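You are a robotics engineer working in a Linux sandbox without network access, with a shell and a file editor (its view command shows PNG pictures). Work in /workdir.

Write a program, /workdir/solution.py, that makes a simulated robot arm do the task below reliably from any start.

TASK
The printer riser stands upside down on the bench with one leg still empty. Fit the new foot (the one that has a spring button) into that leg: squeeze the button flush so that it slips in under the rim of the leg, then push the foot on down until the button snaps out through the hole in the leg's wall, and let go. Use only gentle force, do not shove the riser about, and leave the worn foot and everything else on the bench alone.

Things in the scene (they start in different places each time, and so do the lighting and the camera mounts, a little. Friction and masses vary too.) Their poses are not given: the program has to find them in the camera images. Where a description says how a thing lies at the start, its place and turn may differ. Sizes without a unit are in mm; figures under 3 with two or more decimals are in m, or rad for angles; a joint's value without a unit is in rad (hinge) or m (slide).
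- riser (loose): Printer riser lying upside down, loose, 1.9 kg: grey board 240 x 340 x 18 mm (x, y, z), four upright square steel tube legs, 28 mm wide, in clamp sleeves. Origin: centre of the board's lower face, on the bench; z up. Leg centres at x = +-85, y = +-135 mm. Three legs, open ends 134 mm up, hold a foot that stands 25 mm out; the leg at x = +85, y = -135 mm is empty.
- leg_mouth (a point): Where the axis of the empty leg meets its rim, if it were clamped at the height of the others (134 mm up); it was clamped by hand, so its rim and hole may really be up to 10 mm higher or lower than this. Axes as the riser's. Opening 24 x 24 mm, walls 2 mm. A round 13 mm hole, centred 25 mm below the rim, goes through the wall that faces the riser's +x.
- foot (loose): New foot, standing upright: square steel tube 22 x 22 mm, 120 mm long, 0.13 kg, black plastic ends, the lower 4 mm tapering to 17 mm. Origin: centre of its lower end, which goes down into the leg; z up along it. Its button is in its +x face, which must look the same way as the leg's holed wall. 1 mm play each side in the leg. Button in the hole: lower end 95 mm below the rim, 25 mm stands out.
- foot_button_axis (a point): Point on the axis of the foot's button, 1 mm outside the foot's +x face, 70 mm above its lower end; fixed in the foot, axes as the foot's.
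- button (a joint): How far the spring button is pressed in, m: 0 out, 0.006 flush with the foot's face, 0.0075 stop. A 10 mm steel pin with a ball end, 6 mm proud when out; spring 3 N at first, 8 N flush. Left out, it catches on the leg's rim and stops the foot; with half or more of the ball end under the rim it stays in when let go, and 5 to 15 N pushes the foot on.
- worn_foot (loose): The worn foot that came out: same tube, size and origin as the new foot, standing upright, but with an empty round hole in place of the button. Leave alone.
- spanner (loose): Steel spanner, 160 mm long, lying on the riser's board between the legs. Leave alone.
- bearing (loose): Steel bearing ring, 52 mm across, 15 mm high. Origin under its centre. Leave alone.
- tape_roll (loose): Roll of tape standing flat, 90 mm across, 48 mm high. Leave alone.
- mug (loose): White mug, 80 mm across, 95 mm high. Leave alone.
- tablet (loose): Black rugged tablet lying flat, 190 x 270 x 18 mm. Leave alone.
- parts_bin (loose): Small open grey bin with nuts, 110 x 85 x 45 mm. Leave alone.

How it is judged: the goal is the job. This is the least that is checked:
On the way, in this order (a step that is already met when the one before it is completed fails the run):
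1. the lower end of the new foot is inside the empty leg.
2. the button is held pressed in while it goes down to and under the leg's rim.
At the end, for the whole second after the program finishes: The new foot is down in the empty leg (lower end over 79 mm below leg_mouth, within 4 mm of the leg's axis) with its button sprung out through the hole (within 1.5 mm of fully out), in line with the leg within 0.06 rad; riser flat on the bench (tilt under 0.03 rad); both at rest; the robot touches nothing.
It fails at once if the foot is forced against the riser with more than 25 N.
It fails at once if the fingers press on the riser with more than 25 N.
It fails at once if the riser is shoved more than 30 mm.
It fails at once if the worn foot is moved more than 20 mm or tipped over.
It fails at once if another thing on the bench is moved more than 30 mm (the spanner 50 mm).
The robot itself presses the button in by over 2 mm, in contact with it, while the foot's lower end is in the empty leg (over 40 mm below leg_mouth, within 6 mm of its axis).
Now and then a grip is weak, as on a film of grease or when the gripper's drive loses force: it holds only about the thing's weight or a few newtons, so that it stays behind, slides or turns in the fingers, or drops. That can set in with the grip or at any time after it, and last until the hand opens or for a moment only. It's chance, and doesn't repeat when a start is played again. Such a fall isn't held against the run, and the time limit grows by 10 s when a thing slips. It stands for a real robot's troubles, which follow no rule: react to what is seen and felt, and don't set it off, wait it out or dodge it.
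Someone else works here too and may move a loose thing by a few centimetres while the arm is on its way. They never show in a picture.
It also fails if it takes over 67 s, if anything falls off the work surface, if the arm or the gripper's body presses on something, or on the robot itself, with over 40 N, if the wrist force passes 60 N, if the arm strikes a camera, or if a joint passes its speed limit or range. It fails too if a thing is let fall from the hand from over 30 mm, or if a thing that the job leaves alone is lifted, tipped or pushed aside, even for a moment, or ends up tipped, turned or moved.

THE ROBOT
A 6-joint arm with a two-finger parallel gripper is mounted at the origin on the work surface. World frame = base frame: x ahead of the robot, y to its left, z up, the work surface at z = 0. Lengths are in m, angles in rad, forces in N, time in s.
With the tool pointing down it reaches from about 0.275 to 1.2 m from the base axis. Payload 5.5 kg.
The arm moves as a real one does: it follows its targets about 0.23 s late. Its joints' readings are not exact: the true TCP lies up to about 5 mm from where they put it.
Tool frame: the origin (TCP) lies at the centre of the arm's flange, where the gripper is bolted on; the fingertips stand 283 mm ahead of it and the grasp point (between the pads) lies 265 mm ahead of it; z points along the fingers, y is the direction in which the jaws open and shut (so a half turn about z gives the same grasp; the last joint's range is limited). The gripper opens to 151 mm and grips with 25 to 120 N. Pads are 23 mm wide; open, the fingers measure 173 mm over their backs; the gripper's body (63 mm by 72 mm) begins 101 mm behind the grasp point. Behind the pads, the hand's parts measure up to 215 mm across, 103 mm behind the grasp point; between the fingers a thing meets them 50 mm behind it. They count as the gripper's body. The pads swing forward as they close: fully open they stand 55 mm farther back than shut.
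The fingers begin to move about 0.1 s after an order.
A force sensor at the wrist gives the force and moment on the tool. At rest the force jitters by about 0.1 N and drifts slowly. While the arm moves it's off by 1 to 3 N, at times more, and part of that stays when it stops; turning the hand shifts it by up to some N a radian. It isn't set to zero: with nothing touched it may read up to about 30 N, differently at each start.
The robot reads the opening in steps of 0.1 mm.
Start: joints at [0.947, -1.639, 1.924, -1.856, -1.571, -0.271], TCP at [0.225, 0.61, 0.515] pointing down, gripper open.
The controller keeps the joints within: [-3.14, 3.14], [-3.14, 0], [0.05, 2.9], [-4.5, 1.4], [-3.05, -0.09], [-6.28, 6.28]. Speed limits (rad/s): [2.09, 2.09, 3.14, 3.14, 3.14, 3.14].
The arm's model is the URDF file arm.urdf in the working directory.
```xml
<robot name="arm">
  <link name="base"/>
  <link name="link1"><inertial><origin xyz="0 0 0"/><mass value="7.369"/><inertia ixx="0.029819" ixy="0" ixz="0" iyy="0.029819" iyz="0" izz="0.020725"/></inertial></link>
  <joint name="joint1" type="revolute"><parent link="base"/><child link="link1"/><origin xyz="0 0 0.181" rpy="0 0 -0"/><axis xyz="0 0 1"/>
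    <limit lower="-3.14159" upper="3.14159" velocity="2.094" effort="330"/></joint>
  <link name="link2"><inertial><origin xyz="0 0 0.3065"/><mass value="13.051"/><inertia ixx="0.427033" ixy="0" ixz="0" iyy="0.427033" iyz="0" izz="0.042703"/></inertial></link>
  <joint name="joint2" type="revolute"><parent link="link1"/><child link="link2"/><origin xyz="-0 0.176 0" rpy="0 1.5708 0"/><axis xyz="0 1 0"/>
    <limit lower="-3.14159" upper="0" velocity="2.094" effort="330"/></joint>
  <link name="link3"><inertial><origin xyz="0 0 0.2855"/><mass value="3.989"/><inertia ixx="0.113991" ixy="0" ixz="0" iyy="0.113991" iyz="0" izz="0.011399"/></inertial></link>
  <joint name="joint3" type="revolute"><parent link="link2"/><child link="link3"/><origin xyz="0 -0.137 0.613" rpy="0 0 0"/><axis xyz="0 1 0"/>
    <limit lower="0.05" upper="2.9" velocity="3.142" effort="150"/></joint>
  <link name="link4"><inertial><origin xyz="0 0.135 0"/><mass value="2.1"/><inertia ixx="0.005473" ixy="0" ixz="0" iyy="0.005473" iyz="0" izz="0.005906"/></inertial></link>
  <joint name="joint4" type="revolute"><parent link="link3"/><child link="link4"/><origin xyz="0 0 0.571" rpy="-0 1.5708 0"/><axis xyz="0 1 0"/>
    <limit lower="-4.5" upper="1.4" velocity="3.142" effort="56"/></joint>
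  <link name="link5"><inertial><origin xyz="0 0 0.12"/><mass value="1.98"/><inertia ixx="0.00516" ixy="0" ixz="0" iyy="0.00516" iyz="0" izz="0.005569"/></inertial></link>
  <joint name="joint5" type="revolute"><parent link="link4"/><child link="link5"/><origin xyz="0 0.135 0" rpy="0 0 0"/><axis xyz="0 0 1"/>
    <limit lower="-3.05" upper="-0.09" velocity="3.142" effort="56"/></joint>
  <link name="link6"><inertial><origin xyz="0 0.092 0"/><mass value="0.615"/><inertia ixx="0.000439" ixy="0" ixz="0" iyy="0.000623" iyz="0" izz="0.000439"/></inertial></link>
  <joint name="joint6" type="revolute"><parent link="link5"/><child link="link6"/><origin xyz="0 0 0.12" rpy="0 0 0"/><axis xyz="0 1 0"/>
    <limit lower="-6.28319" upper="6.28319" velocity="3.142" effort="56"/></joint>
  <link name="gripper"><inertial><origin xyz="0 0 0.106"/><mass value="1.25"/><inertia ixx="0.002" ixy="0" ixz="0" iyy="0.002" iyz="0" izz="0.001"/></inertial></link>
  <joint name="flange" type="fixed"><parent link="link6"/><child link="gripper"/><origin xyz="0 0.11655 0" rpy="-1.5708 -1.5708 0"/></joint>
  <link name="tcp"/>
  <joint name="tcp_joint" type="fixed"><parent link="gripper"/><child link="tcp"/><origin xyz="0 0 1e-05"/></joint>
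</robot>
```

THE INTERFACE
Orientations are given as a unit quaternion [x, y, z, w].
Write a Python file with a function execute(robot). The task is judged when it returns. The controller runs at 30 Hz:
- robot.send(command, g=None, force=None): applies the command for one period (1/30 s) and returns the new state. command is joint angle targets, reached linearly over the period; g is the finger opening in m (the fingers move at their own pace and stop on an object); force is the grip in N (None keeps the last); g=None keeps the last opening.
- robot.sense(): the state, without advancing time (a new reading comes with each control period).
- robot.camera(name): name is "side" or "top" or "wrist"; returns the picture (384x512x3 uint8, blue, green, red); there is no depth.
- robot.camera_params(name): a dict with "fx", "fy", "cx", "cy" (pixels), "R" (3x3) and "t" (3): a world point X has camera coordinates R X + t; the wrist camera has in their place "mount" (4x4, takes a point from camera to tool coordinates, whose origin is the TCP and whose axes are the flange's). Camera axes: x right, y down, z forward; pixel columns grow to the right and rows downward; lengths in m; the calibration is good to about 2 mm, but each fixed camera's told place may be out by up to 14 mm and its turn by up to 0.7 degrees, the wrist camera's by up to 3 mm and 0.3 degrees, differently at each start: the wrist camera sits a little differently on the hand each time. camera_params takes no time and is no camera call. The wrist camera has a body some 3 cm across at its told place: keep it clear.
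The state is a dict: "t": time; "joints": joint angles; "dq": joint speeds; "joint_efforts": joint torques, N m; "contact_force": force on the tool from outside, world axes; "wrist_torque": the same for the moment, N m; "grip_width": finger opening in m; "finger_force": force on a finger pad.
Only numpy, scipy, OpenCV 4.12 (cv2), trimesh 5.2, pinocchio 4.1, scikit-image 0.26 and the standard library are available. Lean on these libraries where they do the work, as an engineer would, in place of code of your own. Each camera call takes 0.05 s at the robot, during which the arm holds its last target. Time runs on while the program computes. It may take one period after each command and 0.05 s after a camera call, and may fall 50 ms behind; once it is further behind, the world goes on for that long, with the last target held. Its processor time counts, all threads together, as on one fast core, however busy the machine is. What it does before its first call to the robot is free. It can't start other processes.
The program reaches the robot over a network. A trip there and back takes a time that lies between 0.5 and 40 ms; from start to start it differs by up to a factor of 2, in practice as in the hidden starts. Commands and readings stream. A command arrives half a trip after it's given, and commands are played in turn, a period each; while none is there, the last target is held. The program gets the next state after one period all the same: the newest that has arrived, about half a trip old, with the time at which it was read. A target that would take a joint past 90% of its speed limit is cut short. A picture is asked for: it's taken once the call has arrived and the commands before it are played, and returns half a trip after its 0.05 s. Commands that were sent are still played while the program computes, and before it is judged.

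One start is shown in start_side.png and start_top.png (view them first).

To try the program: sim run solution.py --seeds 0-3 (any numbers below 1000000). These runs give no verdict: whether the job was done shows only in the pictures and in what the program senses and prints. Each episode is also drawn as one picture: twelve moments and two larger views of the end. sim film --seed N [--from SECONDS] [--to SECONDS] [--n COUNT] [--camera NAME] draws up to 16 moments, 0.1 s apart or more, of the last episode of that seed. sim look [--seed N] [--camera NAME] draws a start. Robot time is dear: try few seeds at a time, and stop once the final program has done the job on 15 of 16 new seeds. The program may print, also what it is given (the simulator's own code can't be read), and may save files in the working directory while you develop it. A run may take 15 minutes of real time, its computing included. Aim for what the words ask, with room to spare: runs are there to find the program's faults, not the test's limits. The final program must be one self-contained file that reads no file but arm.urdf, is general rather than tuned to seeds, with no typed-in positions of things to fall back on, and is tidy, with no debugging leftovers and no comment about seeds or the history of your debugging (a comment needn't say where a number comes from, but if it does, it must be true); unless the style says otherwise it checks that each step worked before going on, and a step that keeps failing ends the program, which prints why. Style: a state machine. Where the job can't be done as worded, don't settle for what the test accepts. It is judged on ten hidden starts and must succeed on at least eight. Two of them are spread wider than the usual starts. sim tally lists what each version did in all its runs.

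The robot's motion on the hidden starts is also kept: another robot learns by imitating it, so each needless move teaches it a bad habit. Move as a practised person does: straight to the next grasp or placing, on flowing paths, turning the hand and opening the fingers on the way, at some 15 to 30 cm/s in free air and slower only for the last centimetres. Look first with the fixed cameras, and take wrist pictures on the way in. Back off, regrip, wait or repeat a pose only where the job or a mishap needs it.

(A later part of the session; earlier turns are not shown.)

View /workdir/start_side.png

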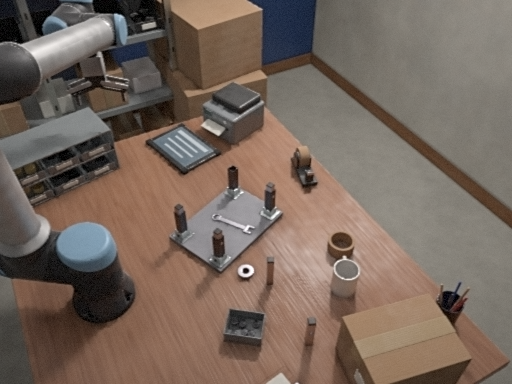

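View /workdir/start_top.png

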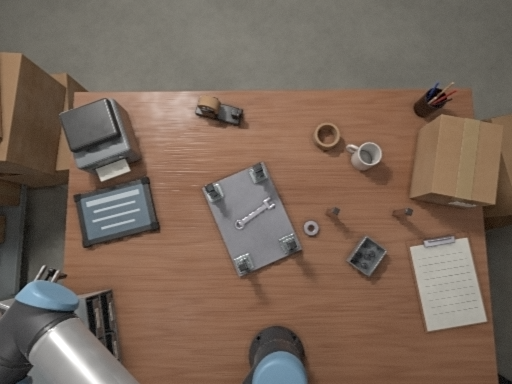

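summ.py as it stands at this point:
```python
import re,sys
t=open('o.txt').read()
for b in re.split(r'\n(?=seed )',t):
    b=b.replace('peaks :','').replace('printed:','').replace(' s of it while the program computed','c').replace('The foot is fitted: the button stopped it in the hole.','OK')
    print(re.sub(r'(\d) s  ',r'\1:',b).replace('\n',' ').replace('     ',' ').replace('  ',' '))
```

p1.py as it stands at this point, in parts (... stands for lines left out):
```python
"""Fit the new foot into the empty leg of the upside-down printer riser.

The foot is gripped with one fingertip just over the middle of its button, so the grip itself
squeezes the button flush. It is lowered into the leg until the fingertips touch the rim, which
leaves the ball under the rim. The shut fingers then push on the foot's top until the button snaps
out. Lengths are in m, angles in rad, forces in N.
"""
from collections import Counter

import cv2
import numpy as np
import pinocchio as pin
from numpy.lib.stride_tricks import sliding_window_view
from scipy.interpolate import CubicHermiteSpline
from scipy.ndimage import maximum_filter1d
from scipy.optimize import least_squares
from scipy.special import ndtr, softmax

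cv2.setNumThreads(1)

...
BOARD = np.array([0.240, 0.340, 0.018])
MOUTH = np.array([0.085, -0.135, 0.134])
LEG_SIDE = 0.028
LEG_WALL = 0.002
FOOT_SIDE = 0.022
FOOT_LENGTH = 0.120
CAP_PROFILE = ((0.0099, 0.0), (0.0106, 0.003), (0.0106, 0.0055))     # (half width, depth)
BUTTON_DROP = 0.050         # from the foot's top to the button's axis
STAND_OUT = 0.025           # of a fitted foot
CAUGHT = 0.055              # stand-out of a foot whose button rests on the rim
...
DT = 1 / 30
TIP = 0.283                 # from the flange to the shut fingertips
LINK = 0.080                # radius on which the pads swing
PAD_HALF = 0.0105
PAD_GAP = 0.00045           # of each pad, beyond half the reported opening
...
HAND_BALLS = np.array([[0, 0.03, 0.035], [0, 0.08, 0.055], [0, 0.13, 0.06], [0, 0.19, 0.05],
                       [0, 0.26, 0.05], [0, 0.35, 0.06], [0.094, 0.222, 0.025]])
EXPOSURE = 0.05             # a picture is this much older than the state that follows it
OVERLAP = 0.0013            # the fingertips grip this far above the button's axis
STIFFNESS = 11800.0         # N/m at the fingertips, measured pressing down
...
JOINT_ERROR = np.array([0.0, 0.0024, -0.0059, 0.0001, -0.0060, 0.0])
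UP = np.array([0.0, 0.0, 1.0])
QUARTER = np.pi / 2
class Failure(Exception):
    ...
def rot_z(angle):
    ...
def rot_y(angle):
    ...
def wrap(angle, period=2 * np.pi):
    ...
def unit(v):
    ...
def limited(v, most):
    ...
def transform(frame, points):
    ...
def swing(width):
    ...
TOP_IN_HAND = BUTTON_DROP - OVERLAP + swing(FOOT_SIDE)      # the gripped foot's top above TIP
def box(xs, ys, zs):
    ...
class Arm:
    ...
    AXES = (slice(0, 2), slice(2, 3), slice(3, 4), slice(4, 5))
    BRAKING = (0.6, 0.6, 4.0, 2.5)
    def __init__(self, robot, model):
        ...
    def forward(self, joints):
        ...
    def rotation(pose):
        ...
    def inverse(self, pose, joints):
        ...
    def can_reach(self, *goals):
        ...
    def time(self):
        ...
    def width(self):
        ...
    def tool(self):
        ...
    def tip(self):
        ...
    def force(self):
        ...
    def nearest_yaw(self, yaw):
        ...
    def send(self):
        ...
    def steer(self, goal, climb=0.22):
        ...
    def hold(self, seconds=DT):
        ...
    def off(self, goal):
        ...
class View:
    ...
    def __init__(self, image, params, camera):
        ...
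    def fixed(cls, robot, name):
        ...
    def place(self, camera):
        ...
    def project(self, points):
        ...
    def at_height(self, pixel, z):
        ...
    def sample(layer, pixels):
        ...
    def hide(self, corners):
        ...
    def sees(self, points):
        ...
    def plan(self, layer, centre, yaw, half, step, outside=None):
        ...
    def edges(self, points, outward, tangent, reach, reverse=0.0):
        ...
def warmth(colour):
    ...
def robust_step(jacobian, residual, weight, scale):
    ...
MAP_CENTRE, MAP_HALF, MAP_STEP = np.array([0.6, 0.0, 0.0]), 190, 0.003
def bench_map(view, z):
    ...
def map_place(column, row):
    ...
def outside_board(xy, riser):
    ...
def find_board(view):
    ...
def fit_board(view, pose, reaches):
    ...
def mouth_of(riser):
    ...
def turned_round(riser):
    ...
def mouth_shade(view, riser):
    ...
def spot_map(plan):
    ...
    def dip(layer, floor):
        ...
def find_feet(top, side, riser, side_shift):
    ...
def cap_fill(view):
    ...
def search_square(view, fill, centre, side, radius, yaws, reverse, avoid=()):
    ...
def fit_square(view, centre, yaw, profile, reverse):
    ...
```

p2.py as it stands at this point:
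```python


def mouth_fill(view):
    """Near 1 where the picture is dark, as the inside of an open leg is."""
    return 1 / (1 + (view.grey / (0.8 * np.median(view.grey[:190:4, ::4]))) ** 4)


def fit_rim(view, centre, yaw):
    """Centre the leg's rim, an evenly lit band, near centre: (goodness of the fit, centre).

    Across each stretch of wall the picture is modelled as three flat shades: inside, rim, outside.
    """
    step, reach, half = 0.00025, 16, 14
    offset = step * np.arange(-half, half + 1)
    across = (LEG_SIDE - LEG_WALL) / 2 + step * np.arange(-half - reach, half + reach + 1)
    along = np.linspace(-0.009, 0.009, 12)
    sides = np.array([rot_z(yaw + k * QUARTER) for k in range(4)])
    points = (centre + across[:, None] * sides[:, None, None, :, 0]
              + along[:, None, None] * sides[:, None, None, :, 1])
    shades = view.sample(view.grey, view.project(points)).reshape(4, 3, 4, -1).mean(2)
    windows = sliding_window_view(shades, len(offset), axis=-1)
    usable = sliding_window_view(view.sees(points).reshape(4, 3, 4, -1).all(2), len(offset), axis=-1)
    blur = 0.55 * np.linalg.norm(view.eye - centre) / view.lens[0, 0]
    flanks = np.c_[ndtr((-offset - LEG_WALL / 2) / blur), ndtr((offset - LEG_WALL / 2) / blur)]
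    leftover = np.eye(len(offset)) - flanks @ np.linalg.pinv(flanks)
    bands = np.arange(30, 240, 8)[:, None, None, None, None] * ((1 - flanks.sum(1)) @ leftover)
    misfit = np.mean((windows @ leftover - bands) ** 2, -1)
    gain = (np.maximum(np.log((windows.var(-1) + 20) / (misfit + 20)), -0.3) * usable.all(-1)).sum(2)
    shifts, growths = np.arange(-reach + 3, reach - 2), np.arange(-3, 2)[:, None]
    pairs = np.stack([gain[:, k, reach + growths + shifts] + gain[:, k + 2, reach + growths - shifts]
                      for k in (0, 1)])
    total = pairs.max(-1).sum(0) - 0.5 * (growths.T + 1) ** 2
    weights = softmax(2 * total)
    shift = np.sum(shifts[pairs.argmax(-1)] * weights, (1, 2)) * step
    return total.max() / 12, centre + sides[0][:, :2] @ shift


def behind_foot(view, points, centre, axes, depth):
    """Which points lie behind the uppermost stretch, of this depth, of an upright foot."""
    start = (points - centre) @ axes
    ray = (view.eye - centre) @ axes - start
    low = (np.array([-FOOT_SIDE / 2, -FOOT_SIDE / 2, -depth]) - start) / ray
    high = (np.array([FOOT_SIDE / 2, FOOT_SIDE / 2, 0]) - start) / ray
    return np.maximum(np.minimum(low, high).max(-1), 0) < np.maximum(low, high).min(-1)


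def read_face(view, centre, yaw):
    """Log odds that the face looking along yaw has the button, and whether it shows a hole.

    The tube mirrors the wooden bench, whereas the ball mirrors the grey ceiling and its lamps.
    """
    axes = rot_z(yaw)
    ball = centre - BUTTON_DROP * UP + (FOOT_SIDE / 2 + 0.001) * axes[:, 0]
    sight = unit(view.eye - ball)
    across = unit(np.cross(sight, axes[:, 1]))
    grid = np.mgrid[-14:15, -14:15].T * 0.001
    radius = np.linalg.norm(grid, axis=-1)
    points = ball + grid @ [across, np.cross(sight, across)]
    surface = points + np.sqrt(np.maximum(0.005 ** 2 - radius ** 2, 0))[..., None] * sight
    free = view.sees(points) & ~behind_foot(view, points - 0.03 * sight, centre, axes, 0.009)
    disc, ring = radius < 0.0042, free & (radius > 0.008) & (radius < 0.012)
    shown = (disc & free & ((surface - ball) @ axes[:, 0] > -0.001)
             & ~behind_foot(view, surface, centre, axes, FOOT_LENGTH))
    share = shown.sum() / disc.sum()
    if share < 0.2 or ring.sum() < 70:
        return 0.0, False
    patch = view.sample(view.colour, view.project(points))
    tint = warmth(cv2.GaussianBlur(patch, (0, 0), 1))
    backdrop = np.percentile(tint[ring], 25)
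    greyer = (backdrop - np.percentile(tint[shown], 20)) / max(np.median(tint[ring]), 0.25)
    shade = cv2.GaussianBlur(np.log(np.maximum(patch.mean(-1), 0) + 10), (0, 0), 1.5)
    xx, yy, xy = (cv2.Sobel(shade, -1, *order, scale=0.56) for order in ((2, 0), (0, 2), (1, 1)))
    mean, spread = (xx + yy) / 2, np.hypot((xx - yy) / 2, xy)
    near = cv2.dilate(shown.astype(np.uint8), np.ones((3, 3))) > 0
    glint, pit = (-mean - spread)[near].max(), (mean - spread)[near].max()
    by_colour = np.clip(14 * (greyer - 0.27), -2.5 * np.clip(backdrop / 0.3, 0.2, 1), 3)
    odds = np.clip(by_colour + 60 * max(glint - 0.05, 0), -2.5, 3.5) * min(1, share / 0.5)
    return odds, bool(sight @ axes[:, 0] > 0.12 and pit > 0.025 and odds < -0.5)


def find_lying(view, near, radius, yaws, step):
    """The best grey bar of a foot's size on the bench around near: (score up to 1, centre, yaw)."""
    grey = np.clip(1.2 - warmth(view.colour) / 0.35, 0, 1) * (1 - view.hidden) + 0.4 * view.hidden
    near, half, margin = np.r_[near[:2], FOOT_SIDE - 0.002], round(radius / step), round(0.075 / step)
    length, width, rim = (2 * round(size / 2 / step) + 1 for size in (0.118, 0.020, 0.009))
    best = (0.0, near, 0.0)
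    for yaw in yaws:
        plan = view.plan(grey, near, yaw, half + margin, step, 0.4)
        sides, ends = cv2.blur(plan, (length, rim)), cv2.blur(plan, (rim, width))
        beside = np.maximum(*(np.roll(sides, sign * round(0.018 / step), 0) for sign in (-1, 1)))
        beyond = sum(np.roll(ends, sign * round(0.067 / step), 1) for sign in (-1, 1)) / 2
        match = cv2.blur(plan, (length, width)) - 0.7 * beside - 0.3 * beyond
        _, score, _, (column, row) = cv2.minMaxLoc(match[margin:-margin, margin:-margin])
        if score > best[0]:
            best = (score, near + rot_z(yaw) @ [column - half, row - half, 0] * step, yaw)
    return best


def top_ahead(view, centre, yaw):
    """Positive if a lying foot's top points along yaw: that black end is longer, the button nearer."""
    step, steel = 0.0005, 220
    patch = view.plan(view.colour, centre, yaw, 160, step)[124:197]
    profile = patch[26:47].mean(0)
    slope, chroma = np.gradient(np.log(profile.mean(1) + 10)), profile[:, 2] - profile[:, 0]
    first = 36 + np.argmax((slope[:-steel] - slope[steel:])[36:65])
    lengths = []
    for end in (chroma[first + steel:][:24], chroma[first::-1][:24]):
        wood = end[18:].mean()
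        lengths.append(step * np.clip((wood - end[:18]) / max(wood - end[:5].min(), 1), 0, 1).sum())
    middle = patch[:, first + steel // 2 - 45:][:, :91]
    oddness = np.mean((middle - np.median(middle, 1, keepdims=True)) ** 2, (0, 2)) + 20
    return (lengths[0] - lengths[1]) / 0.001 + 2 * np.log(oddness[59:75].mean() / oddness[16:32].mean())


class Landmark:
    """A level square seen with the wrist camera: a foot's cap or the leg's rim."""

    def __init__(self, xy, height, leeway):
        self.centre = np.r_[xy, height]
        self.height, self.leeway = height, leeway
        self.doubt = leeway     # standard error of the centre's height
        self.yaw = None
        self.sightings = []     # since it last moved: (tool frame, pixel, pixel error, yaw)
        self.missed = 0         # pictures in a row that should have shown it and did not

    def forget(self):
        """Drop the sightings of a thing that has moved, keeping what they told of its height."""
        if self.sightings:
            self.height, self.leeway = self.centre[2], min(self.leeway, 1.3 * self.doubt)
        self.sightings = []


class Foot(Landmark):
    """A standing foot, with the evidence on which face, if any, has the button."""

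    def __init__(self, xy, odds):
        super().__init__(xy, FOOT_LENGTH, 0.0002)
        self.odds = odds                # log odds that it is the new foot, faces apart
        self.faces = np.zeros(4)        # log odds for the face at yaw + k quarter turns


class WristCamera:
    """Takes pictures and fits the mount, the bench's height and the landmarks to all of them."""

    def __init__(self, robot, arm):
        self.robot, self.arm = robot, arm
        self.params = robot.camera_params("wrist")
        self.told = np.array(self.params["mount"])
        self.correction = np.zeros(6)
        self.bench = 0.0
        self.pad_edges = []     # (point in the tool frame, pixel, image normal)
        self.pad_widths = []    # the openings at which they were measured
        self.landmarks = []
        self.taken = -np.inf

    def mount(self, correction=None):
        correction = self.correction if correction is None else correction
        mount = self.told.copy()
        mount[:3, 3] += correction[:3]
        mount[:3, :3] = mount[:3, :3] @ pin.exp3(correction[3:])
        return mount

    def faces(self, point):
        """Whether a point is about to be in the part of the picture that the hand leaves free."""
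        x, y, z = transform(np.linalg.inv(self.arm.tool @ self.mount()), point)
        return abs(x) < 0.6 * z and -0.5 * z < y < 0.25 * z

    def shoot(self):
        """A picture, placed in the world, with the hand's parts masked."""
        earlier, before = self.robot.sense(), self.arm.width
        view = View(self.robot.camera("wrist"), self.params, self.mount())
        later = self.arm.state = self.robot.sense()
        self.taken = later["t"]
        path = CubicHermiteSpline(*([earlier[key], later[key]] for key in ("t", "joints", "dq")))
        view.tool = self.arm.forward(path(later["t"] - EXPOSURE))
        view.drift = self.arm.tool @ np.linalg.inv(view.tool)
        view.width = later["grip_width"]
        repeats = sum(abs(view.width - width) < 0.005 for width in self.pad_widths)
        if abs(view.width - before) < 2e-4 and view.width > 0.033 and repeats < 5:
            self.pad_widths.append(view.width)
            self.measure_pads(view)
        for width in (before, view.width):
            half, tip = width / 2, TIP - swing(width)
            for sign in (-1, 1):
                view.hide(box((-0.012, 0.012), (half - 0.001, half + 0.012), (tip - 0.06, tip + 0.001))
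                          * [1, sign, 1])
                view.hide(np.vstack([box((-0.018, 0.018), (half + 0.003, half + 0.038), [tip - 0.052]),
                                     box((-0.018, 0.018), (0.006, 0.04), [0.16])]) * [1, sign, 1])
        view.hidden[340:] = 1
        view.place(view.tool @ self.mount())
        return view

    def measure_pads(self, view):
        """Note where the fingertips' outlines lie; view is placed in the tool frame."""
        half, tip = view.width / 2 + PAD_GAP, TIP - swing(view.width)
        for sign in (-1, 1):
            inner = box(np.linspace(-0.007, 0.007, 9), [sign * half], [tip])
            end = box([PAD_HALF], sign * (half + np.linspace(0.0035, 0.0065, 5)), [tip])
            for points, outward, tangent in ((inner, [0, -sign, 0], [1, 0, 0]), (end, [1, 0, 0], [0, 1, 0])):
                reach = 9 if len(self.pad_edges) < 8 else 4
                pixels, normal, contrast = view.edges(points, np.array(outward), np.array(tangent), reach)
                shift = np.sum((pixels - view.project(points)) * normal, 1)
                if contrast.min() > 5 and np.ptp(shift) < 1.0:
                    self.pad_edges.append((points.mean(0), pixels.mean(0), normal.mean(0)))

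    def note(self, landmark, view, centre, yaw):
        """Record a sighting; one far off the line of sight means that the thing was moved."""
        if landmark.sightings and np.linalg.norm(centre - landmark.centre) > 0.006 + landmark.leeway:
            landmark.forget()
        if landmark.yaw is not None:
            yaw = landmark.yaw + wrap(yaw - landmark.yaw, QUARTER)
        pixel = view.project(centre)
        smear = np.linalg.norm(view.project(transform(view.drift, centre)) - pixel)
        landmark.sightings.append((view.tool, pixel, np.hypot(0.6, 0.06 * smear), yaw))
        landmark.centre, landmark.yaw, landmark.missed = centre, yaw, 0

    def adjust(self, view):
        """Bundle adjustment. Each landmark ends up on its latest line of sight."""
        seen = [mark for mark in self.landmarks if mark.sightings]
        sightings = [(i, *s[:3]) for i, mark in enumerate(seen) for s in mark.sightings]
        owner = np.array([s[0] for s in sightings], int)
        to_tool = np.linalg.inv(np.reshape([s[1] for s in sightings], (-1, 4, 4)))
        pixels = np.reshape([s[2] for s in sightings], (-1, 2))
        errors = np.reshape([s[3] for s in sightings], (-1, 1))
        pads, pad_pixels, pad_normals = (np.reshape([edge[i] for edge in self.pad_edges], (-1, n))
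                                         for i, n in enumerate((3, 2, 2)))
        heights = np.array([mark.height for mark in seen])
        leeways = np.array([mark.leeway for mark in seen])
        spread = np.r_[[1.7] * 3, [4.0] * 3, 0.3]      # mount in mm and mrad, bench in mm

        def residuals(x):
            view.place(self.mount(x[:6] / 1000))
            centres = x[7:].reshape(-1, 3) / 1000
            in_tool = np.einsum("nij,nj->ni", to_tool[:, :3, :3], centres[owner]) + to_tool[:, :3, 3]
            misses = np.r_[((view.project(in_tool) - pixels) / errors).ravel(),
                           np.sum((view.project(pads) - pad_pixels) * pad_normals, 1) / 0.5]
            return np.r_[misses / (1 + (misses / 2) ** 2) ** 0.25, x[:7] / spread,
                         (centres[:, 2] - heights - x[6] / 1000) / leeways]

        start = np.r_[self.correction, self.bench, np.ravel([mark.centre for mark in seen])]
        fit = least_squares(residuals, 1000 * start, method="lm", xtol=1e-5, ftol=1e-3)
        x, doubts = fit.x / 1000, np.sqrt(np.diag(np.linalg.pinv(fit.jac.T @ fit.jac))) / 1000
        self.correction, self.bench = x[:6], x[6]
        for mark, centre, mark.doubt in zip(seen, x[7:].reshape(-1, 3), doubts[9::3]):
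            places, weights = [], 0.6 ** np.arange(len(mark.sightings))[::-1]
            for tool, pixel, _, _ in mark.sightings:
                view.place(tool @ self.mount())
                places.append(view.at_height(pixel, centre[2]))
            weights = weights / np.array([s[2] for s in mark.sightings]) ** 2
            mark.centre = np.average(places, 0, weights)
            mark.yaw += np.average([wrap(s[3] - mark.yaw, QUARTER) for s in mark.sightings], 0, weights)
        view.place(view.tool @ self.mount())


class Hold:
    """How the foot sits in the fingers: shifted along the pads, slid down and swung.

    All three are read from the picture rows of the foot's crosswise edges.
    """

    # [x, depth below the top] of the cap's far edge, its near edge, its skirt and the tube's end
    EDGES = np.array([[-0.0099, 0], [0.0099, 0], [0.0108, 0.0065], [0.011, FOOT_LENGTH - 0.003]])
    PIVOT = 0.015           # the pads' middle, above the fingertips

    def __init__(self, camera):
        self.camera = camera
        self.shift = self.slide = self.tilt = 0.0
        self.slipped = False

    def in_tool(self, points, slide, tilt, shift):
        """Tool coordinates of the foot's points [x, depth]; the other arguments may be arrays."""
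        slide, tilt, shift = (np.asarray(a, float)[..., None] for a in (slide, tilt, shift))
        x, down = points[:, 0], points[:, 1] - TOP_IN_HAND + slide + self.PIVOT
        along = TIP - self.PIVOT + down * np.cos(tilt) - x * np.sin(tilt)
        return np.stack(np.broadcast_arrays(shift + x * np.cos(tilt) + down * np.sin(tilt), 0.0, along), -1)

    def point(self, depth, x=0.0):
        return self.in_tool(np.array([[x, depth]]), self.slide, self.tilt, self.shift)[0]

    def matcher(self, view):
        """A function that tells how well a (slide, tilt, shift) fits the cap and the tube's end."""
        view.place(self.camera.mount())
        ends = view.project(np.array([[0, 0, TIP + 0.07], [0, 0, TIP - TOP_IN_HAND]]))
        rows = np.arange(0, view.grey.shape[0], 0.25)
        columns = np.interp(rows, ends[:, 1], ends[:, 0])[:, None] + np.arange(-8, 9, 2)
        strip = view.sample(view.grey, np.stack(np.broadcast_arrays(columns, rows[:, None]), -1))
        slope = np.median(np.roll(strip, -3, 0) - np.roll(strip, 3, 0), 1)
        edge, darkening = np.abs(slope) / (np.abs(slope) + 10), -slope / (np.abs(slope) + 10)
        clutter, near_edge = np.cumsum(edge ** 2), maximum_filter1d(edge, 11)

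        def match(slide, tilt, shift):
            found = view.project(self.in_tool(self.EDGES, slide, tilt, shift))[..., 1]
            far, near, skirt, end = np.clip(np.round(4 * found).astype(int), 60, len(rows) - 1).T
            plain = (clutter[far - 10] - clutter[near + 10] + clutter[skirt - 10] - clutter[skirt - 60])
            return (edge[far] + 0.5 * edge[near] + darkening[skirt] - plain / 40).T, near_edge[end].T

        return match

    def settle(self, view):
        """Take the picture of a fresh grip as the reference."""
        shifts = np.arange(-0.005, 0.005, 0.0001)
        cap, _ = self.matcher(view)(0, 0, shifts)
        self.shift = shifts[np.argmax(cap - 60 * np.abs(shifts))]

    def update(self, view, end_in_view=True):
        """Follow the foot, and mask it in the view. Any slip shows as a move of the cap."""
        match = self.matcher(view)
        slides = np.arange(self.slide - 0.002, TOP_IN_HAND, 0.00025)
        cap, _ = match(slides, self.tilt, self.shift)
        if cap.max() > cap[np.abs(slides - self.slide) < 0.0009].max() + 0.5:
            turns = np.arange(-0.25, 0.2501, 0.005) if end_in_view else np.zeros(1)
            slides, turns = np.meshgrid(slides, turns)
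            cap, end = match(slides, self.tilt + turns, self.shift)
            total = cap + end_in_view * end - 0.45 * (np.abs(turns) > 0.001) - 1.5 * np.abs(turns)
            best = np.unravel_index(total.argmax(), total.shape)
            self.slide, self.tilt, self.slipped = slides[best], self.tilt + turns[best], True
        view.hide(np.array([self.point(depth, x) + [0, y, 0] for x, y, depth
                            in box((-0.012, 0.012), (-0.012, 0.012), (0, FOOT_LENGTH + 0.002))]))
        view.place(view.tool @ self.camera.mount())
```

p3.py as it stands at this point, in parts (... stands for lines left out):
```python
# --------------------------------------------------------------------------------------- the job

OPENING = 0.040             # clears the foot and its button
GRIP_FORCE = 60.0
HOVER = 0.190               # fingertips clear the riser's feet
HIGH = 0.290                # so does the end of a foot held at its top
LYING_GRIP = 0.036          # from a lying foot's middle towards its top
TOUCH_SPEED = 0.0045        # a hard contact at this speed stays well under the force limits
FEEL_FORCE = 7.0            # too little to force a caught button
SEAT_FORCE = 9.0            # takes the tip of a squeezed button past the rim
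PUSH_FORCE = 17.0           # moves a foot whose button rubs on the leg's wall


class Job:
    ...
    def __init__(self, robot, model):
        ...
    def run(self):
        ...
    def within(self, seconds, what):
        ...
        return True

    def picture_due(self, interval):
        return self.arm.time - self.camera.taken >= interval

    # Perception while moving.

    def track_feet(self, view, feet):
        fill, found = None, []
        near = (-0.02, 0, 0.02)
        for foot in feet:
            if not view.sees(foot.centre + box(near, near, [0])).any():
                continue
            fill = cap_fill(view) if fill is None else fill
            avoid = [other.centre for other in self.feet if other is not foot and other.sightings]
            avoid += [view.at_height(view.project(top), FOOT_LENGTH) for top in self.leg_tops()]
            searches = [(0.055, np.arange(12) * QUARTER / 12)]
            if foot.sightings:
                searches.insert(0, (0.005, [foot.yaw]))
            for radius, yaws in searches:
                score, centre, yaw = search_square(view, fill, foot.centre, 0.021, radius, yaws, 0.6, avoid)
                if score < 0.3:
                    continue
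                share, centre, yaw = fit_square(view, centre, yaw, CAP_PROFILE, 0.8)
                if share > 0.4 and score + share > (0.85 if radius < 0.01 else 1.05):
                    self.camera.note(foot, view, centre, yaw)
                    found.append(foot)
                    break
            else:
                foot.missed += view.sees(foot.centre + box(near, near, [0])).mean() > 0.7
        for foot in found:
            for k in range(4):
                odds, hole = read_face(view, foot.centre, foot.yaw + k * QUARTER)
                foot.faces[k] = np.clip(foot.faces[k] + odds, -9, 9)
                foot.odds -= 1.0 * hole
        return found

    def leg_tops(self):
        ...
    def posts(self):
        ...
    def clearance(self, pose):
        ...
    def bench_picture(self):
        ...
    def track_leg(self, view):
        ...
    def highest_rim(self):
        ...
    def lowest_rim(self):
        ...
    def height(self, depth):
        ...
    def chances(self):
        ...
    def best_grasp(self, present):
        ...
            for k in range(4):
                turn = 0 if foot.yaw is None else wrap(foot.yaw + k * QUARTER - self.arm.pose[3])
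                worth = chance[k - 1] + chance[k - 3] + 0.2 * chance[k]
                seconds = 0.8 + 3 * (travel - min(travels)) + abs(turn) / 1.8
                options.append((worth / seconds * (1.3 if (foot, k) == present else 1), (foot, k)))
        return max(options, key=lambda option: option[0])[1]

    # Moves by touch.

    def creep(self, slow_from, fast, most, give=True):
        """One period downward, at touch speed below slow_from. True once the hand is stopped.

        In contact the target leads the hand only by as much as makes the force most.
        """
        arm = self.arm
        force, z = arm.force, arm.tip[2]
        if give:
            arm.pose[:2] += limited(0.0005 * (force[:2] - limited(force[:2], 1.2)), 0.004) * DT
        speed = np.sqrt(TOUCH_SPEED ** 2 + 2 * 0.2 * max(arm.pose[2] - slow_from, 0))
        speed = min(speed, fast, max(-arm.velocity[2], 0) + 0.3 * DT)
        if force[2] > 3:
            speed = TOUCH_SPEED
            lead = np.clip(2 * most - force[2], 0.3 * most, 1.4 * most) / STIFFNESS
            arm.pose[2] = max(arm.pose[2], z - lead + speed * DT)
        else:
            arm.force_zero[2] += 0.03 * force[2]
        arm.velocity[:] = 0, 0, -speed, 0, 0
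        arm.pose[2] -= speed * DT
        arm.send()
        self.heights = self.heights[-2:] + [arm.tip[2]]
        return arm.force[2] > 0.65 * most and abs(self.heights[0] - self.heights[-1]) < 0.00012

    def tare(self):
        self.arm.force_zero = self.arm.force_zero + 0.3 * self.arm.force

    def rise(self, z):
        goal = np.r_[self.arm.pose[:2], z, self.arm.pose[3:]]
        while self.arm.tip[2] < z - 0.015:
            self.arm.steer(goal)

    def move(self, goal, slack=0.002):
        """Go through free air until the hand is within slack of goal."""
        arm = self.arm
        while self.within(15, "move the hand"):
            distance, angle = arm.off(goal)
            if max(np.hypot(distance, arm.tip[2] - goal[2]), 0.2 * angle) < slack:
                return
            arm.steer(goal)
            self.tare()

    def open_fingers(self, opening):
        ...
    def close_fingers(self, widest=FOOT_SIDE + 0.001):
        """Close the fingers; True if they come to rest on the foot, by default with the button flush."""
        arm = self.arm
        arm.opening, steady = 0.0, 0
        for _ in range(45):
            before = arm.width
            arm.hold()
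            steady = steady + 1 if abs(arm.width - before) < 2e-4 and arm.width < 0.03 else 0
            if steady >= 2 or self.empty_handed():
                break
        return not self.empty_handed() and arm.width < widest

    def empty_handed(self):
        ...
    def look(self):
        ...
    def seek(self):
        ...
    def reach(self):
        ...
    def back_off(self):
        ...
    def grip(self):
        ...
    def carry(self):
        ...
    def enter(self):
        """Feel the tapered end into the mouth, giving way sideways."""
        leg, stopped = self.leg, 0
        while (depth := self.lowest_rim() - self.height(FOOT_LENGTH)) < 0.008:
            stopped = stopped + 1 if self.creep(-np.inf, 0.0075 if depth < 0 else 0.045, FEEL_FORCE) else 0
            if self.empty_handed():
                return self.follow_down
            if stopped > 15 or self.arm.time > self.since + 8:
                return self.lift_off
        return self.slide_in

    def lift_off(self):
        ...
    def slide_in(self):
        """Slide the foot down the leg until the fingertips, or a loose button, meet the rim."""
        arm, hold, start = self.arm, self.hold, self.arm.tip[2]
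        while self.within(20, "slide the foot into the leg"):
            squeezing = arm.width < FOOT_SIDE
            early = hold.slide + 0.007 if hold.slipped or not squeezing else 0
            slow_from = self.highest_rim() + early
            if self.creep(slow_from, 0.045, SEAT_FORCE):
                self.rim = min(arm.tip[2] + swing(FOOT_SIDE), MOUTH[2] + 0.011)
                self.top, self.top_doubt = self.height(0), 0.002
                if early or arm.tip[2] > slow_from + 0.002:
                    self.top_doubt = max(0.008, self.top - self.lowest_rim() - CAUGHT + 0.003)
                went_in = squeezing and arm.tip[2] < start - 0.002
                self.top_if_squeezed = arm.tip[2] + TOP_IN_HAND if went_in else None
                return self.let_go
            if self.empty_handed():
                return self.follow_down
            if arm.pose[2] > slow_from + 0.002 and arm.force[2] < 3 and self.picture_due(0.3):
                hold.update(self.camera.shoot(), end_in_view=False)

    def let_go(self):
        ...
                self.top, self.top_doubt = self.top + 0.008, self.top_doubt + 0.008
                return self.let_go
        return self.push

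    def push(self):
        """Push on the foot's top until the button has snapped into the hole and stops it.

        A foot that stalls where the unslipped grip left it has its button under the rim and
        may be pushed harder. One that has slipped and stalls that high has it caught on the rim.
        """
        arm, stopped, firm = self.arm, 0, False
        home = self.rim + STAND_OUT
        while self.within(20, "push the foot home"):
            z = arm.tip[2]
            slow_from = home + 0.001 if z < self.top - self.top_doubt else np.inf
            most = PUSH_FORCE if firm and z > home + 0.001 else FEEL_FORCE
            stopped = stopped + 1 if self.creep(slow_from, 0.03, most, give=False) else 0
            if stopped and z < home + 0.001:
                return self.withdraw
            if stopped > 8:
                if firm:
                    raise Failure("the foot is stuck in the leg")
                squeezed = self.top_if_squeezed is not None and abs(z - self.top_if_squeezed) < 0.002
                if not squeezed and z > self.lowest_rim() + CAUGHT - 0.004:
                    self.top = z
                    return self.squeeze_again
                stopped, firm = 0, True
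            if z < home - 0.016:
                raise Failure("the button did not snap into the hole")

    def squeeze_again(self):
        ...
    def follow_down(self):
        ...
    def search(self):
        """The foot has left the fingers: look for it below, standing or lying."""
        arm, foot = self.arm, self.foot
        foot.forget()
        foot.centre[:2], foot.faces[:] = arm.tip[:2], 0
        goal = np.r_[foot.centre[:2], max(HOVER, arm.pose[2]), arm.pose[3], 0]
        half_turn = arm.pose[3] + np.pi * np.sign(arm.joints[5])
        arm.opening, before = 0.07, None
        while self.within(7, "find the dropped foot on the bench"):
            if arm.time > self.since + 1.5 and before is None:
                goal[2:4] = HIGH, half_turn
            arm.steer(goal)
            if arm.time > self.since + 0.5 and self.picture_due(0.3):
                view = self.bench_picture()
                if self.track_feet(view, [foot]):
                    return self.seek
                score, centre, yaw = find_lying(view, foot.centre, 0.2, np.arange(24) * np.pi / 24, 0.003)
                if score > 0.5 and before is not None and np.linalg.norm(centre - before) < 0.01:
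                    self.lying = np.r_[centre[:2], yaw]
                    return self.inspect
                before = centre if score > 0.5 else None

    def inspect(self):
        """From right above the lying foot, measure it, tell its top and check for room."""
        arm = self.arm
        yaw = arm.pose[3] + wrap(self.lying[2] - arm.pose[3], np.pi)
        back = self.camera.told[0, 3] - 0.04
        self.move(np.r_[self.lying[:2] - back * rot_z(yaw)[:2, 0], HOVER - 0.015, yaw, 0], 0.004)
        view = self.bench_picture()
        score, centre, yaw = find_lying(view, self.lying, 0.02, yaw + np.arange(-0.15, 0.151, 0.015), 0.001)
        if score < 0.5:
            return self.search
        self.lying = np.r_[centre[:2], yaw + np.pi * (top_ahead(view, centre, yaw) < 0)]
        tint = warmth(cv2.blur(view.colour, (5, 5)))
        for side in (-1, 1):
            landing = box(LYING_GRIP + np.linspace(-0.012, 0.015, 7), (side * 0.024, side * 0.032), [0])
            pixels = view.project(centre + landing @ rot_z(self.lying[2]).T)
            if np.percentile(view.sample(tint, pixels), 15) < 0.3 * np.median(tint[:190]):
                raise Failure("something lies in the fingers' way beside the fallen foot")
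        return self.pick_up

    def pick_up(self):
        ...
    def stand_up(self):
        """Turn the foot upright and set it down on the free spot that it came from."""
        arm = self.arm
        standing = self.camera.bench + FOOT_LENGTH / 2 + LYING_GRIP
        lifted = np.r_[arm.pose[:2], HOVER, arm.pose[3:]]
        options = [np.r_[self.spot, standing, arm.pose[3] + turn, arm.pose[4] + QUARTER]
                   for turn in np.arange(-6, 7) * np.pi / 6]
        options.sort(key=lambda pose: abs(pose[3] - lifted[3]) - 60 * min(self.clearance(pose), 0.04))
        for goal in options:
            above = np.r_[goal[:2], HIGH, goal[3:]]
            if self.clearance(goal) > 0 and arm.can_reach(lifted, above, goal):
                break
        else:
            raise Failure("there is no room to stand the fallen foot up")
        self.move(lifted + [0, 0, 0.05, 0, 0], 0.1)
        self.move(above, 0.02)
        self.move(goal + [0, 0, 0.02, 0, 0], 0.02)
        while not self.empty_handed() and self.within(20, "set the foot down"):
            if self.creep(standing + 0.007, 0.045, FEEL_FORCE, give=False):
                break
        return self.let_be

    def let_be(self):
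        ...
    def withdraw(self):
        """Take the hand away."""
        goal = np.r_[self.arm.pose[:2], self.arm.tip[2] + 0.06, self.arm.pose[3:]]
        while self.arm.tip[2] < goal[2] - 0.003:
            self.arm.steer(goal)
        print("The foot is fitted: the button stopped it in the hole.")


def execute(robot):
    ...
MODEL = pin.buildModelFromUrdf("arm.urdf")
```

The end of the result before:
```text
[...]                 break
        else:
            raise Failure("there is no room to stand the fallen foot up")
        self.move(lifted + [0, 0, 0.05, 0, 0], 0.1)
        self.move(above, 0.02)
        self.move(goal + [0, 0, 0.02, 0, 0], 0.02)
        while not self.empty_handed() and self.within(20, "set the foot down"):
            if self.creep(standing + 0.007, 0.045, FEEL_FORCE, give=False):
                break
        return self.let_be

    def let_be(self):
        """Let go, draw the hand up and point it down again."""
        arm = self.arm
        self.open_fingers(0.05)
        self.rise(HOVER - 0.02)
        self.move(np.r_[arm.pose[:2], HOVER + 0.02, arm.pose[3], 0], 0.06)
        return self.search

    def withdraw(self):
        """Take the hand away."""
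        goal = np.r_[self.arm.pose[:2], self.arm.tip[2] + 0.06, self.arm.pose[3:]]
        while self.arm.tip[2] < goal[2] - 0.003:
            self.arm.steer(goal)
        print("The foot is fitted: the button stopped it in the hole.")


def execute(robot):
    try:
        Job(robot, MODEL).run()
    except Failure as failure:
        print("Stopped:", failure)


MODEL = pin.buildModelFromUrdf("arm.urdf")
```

```bash
cd /workdir && python3 - <<'P'
def edit(fn,pairs):
    s=open(fn).read()
    for a,b in pairs:
        assert a in s,a
        s=s.replace(a,b)
    open(fn,'w').write(s)
edit('p1.py',[('''out. Lengths are in m, angles in rad, forces in N.
''','''out. Lengths are in m, angles in rad, forces in N.

States:  look > seek > reach > grip > carry > enter > slide_in > let_go > push > withdraw
Mishaps: grasp missed           back_off > seek
         end lands on the rim   lift_off > carry or enter
         button caught on rim   squeeze_again > slide_in
         foot falls in the leg  follow_down > push
         foot lost elsewhere    search > (inspect > pick_up > stand_up > let_be > search) > seek
''')])
edit('p2.py',[('''            for points, outward, tangent in ((inner, [0, -sign, 0], [1, 0, 0]), (end, [1, 0, 0], [0, 1, 0])):
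''','''            x, y, _ = np.eye(3)
            for points, outward, tangent in ((inner, -sign * y, x), (end, x, y)):
'''),('view.edges(points, np.array(outward), np.array(tangent), reach)','view.edges(points, outward, tangent, reach)'),
('''        return np.stack(np.broadcast_arrays(shift + x * np.cos(tilt) + down * np.sin(tilt), 0.0, along), -1)
''','''        across = shift + x * np.cos(tilt) + down * np.sin(tilt)
        return np.stack(np.broadcast_arrays(across, 0.0, along), -1)
'''),('''    def point(self, depth, x=0.0):
''','''    def point(self, depth, x=0.0):
        """Tool coordinates of a point of the foot as it sits now."""
''')])
edit('p3.py',[('''score, centre, yaw = search_square(view, fill, foot.centre, 0.021, radius, yaws, 0.6, avoid)''',
'''score, centre, yaw = search_square(view, fill, foot.centre, 0.021, radius, yaws,
                                                   0.6, avoid)'''),
('True if they come to rest on the foot, by default with the button flush.','True if they come to rest on the foot, no wider than widest.'),
('''            stopped = stopped + 1 if self.creep(-np.inf, 0.0075 if depth < 0 else 0.045, FEEL_FORCE) else 0
''','''            speed = 0.0075 if depth < 0 else SLIDE_SPEED
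            stopped = stopped + 1 if self.creep(-np.inf, speed, FEEL_FORCE) else 0
'''),('slow_from, 0.045, SEAT','slow_from, SLIDE_SPEED, SEAT'),('0.007, 0.045, FEEL','0.007, SLIDE_SPEED, FEEL'),
('TOUCH_SPEED = 0.0045','SLIDE_SPEED = 0.045\nTOUCH_SPEED = 0.0045'),
('''                score, centre, yaw = find_lying(view, foot.centre, 0.2, np.arange(24) * np.pi / 24, 0.003)
''','''                yaws = np.arange(24) * np.pi / 24
                score, centre, yaw = find_lying(view, foot.centre, 0.2, yaws, 0.003)
'''),('''        score, centre, yaw = find_lying(view, self.lying, 0.02, yaw + np.arange(-0.15, 0.151, 0.015), 0.001)
''','''        yaws = yaw + np.linspace(-0.15, 0.15, 21)
        score, centre, yaw = find_lying(view, self.lying, 0.02, yaws, 0.001)
'''),('''    def track_feet(self, view, feet):
''','''    def track_feet(self, view, feet):
        """Sight these feet's caps and read their faces; returns the feet that were found."""
'''),('foot.odds -= 1.0 * hole','foot.odds -= float(hole)'),
('''    def tare(self):
''','''    def tare(self):
        """Let the force sensor's zero follow its drift; for use in free air."""
'''),('''    def rise(self, z):
''','''    def rise(self, z):
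        """Go straight up, handing over to the next move just short of z."""
'''),('def move(self, goal, slack=0.002)','def move(self, goal, slack)'),
('''    # Moves by touch.
''','''    # Moves.
'''),('''        In contact the target leads the hand only by as much as makes the force most.
''','''        In contact the target leads the hand by just enough to press with the force most. With
        give, the hand also yields to sideways force.
'''),('''        A foot that stalls where the unslipped grip left it has its button under the rim and
        may be pushed harder. One that has slipped and stalls that high has it caught on the rim.''',
'''        A foot that stalls just where a firm grip would have left it has its button under the rim
        and may be pushed harder. One that had slipped and stalls high has it caught on the rim.'''),
('''        goal = np.r_[self.arm.pose[:2], self.arm.tip[2] + 0.06, self.arm.pose[3:]]
        while self.arm.tip[2] < goal[2] - 0.003:
            self.arm.steer(goal)
        print("The foot is fitted: the button stopped it in the hole.")
''','''        arm, top = self.arm, self.arm.tip[2]
        self.move(np.r_[arm.pose[:2], top + 0.06, arm.pose[3:]], 0.003)
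        print("Fitted: the button stopped the foot with its top %.1f mm above the rim."
              % (1000 * (top - self.rim)))
''')])
P
cat p1.py p2.py p3.py > solution.py; python3 -m pyflakes solution.py 2>&1 | head; wc -l solution.py; grep -n "note(\|print(" solution.py
sim run solution.py --seeds 43-48 > f1.txt; grep -v drawn f1.txt | sed 's/(forces smoothed over 0.04 s; joint_speed as a share of its limit)//' > o.txt; python3 summ.py; grep drawn f1.txt
```

```text
solution.py:1169:9: local variable 'leg' is assigned to but never used
1387 solution.py
688:    def note(self, landmark, view, centre, yaw):
849:            print("%5.1f s  %s" % (self.arm.time, name))
884:                    self.camera.note(foot, view, centre, yaw)
937:        self.camera.note(self.leg, view, centre, yaw)
1376:        print("Fitted: the button stopped the foot with its top %.1f mm above the rim."
1384:        print("Stopped:", failure)
seed 43: ran (24.47 s, 0.08c)  {'wrist_N': 11.35, 'joint_speed': 0.69} 0.0:look  0.0:seek  4.1:reach  6.2:grip  6.6:carry 10.2:enter 13.9:slide_in 17.2:let_go 18.3:push 22.3:withdraw Fitted: the button stopped the foot with its top 22.0 mm above the rim.
seed 44: ran (26.92 s, 0.06c)  {'wrist_N': 14.24, 'joint_speed': 0.52} 0.0:look  0.0:seek  8.0:reach  9.7:grip 10.1:carry 13.7:enter 16.1:slide_in 19.7:let_go 20.8:push 24.8:withdraw Fitted: the button stopped the foot with its top 22.3 mm above the rim.
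seed 45: ran (25.08 s, 0.06c)  {'wrist_N': 11.92, 'joint_speed': 0.42} 0.0:look  0.0:seek  5.9:reach  7.7:grip  8.1:carry 12.1:enter 14.6:slide_in 17.8:let_go 18.9:push 22.9:withdraw Fitted: the button stopped the foot with its top 22.1 mm above the rim.
seed 46: ran (21.37 s, 0.07c)  {'wrist_N': 13.58, 'joint_speed': 0.55} 0.0:look  0.0:seek  3.5:reach  6.0:grip  6.4:carry 10.1:enter 11.7:slide_in 14.1:let_go 15.2:push 19.2:withdraw Fitted: the button stopped the foot with its top 22.1 mm above the rim.
seed 47: ran (21.32 s, 0.07c)  {'wrist_N': 1.73, 'joint_speed': 0.51} 0.0:look  0.0:seek Stopped: could not find the foot with the button
seed 48: ran (31.75 s, 0.13c)  {'wrist_N': 13.99, 'joint_speed': 0.77}; upsets: ['foot was moved 16 mm at 3.7 s'] 0.0:look  0.0:seek  4.2:reach  6.5:grip  6.9:carry 11.6:enter 14.0:slide_in 17.8:let_go 19.0:push 20.9:squeeze_again 23.3:slide_in 24.4:let_go 25.6:push 29.6:withdraw Fitted: the button stopped the foot with its top 22.0 mm above the rim. 6 run 
seed 43 drawn, picture: /workdir/pics/film_85_43.png
seed 44 drawn, picture: /workdir/pics/film_85_44.png
seed 45 drawn, picture: /workdir/pics/film_85_45.png
seed 46 drawn, picture: /workdir/pics/film_85_46.png
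seed 47 drawn, picture: /workdir/pics/film_85_47.png
seed 48 drawn, picture: /workdir/pics/film_85_48.png
```

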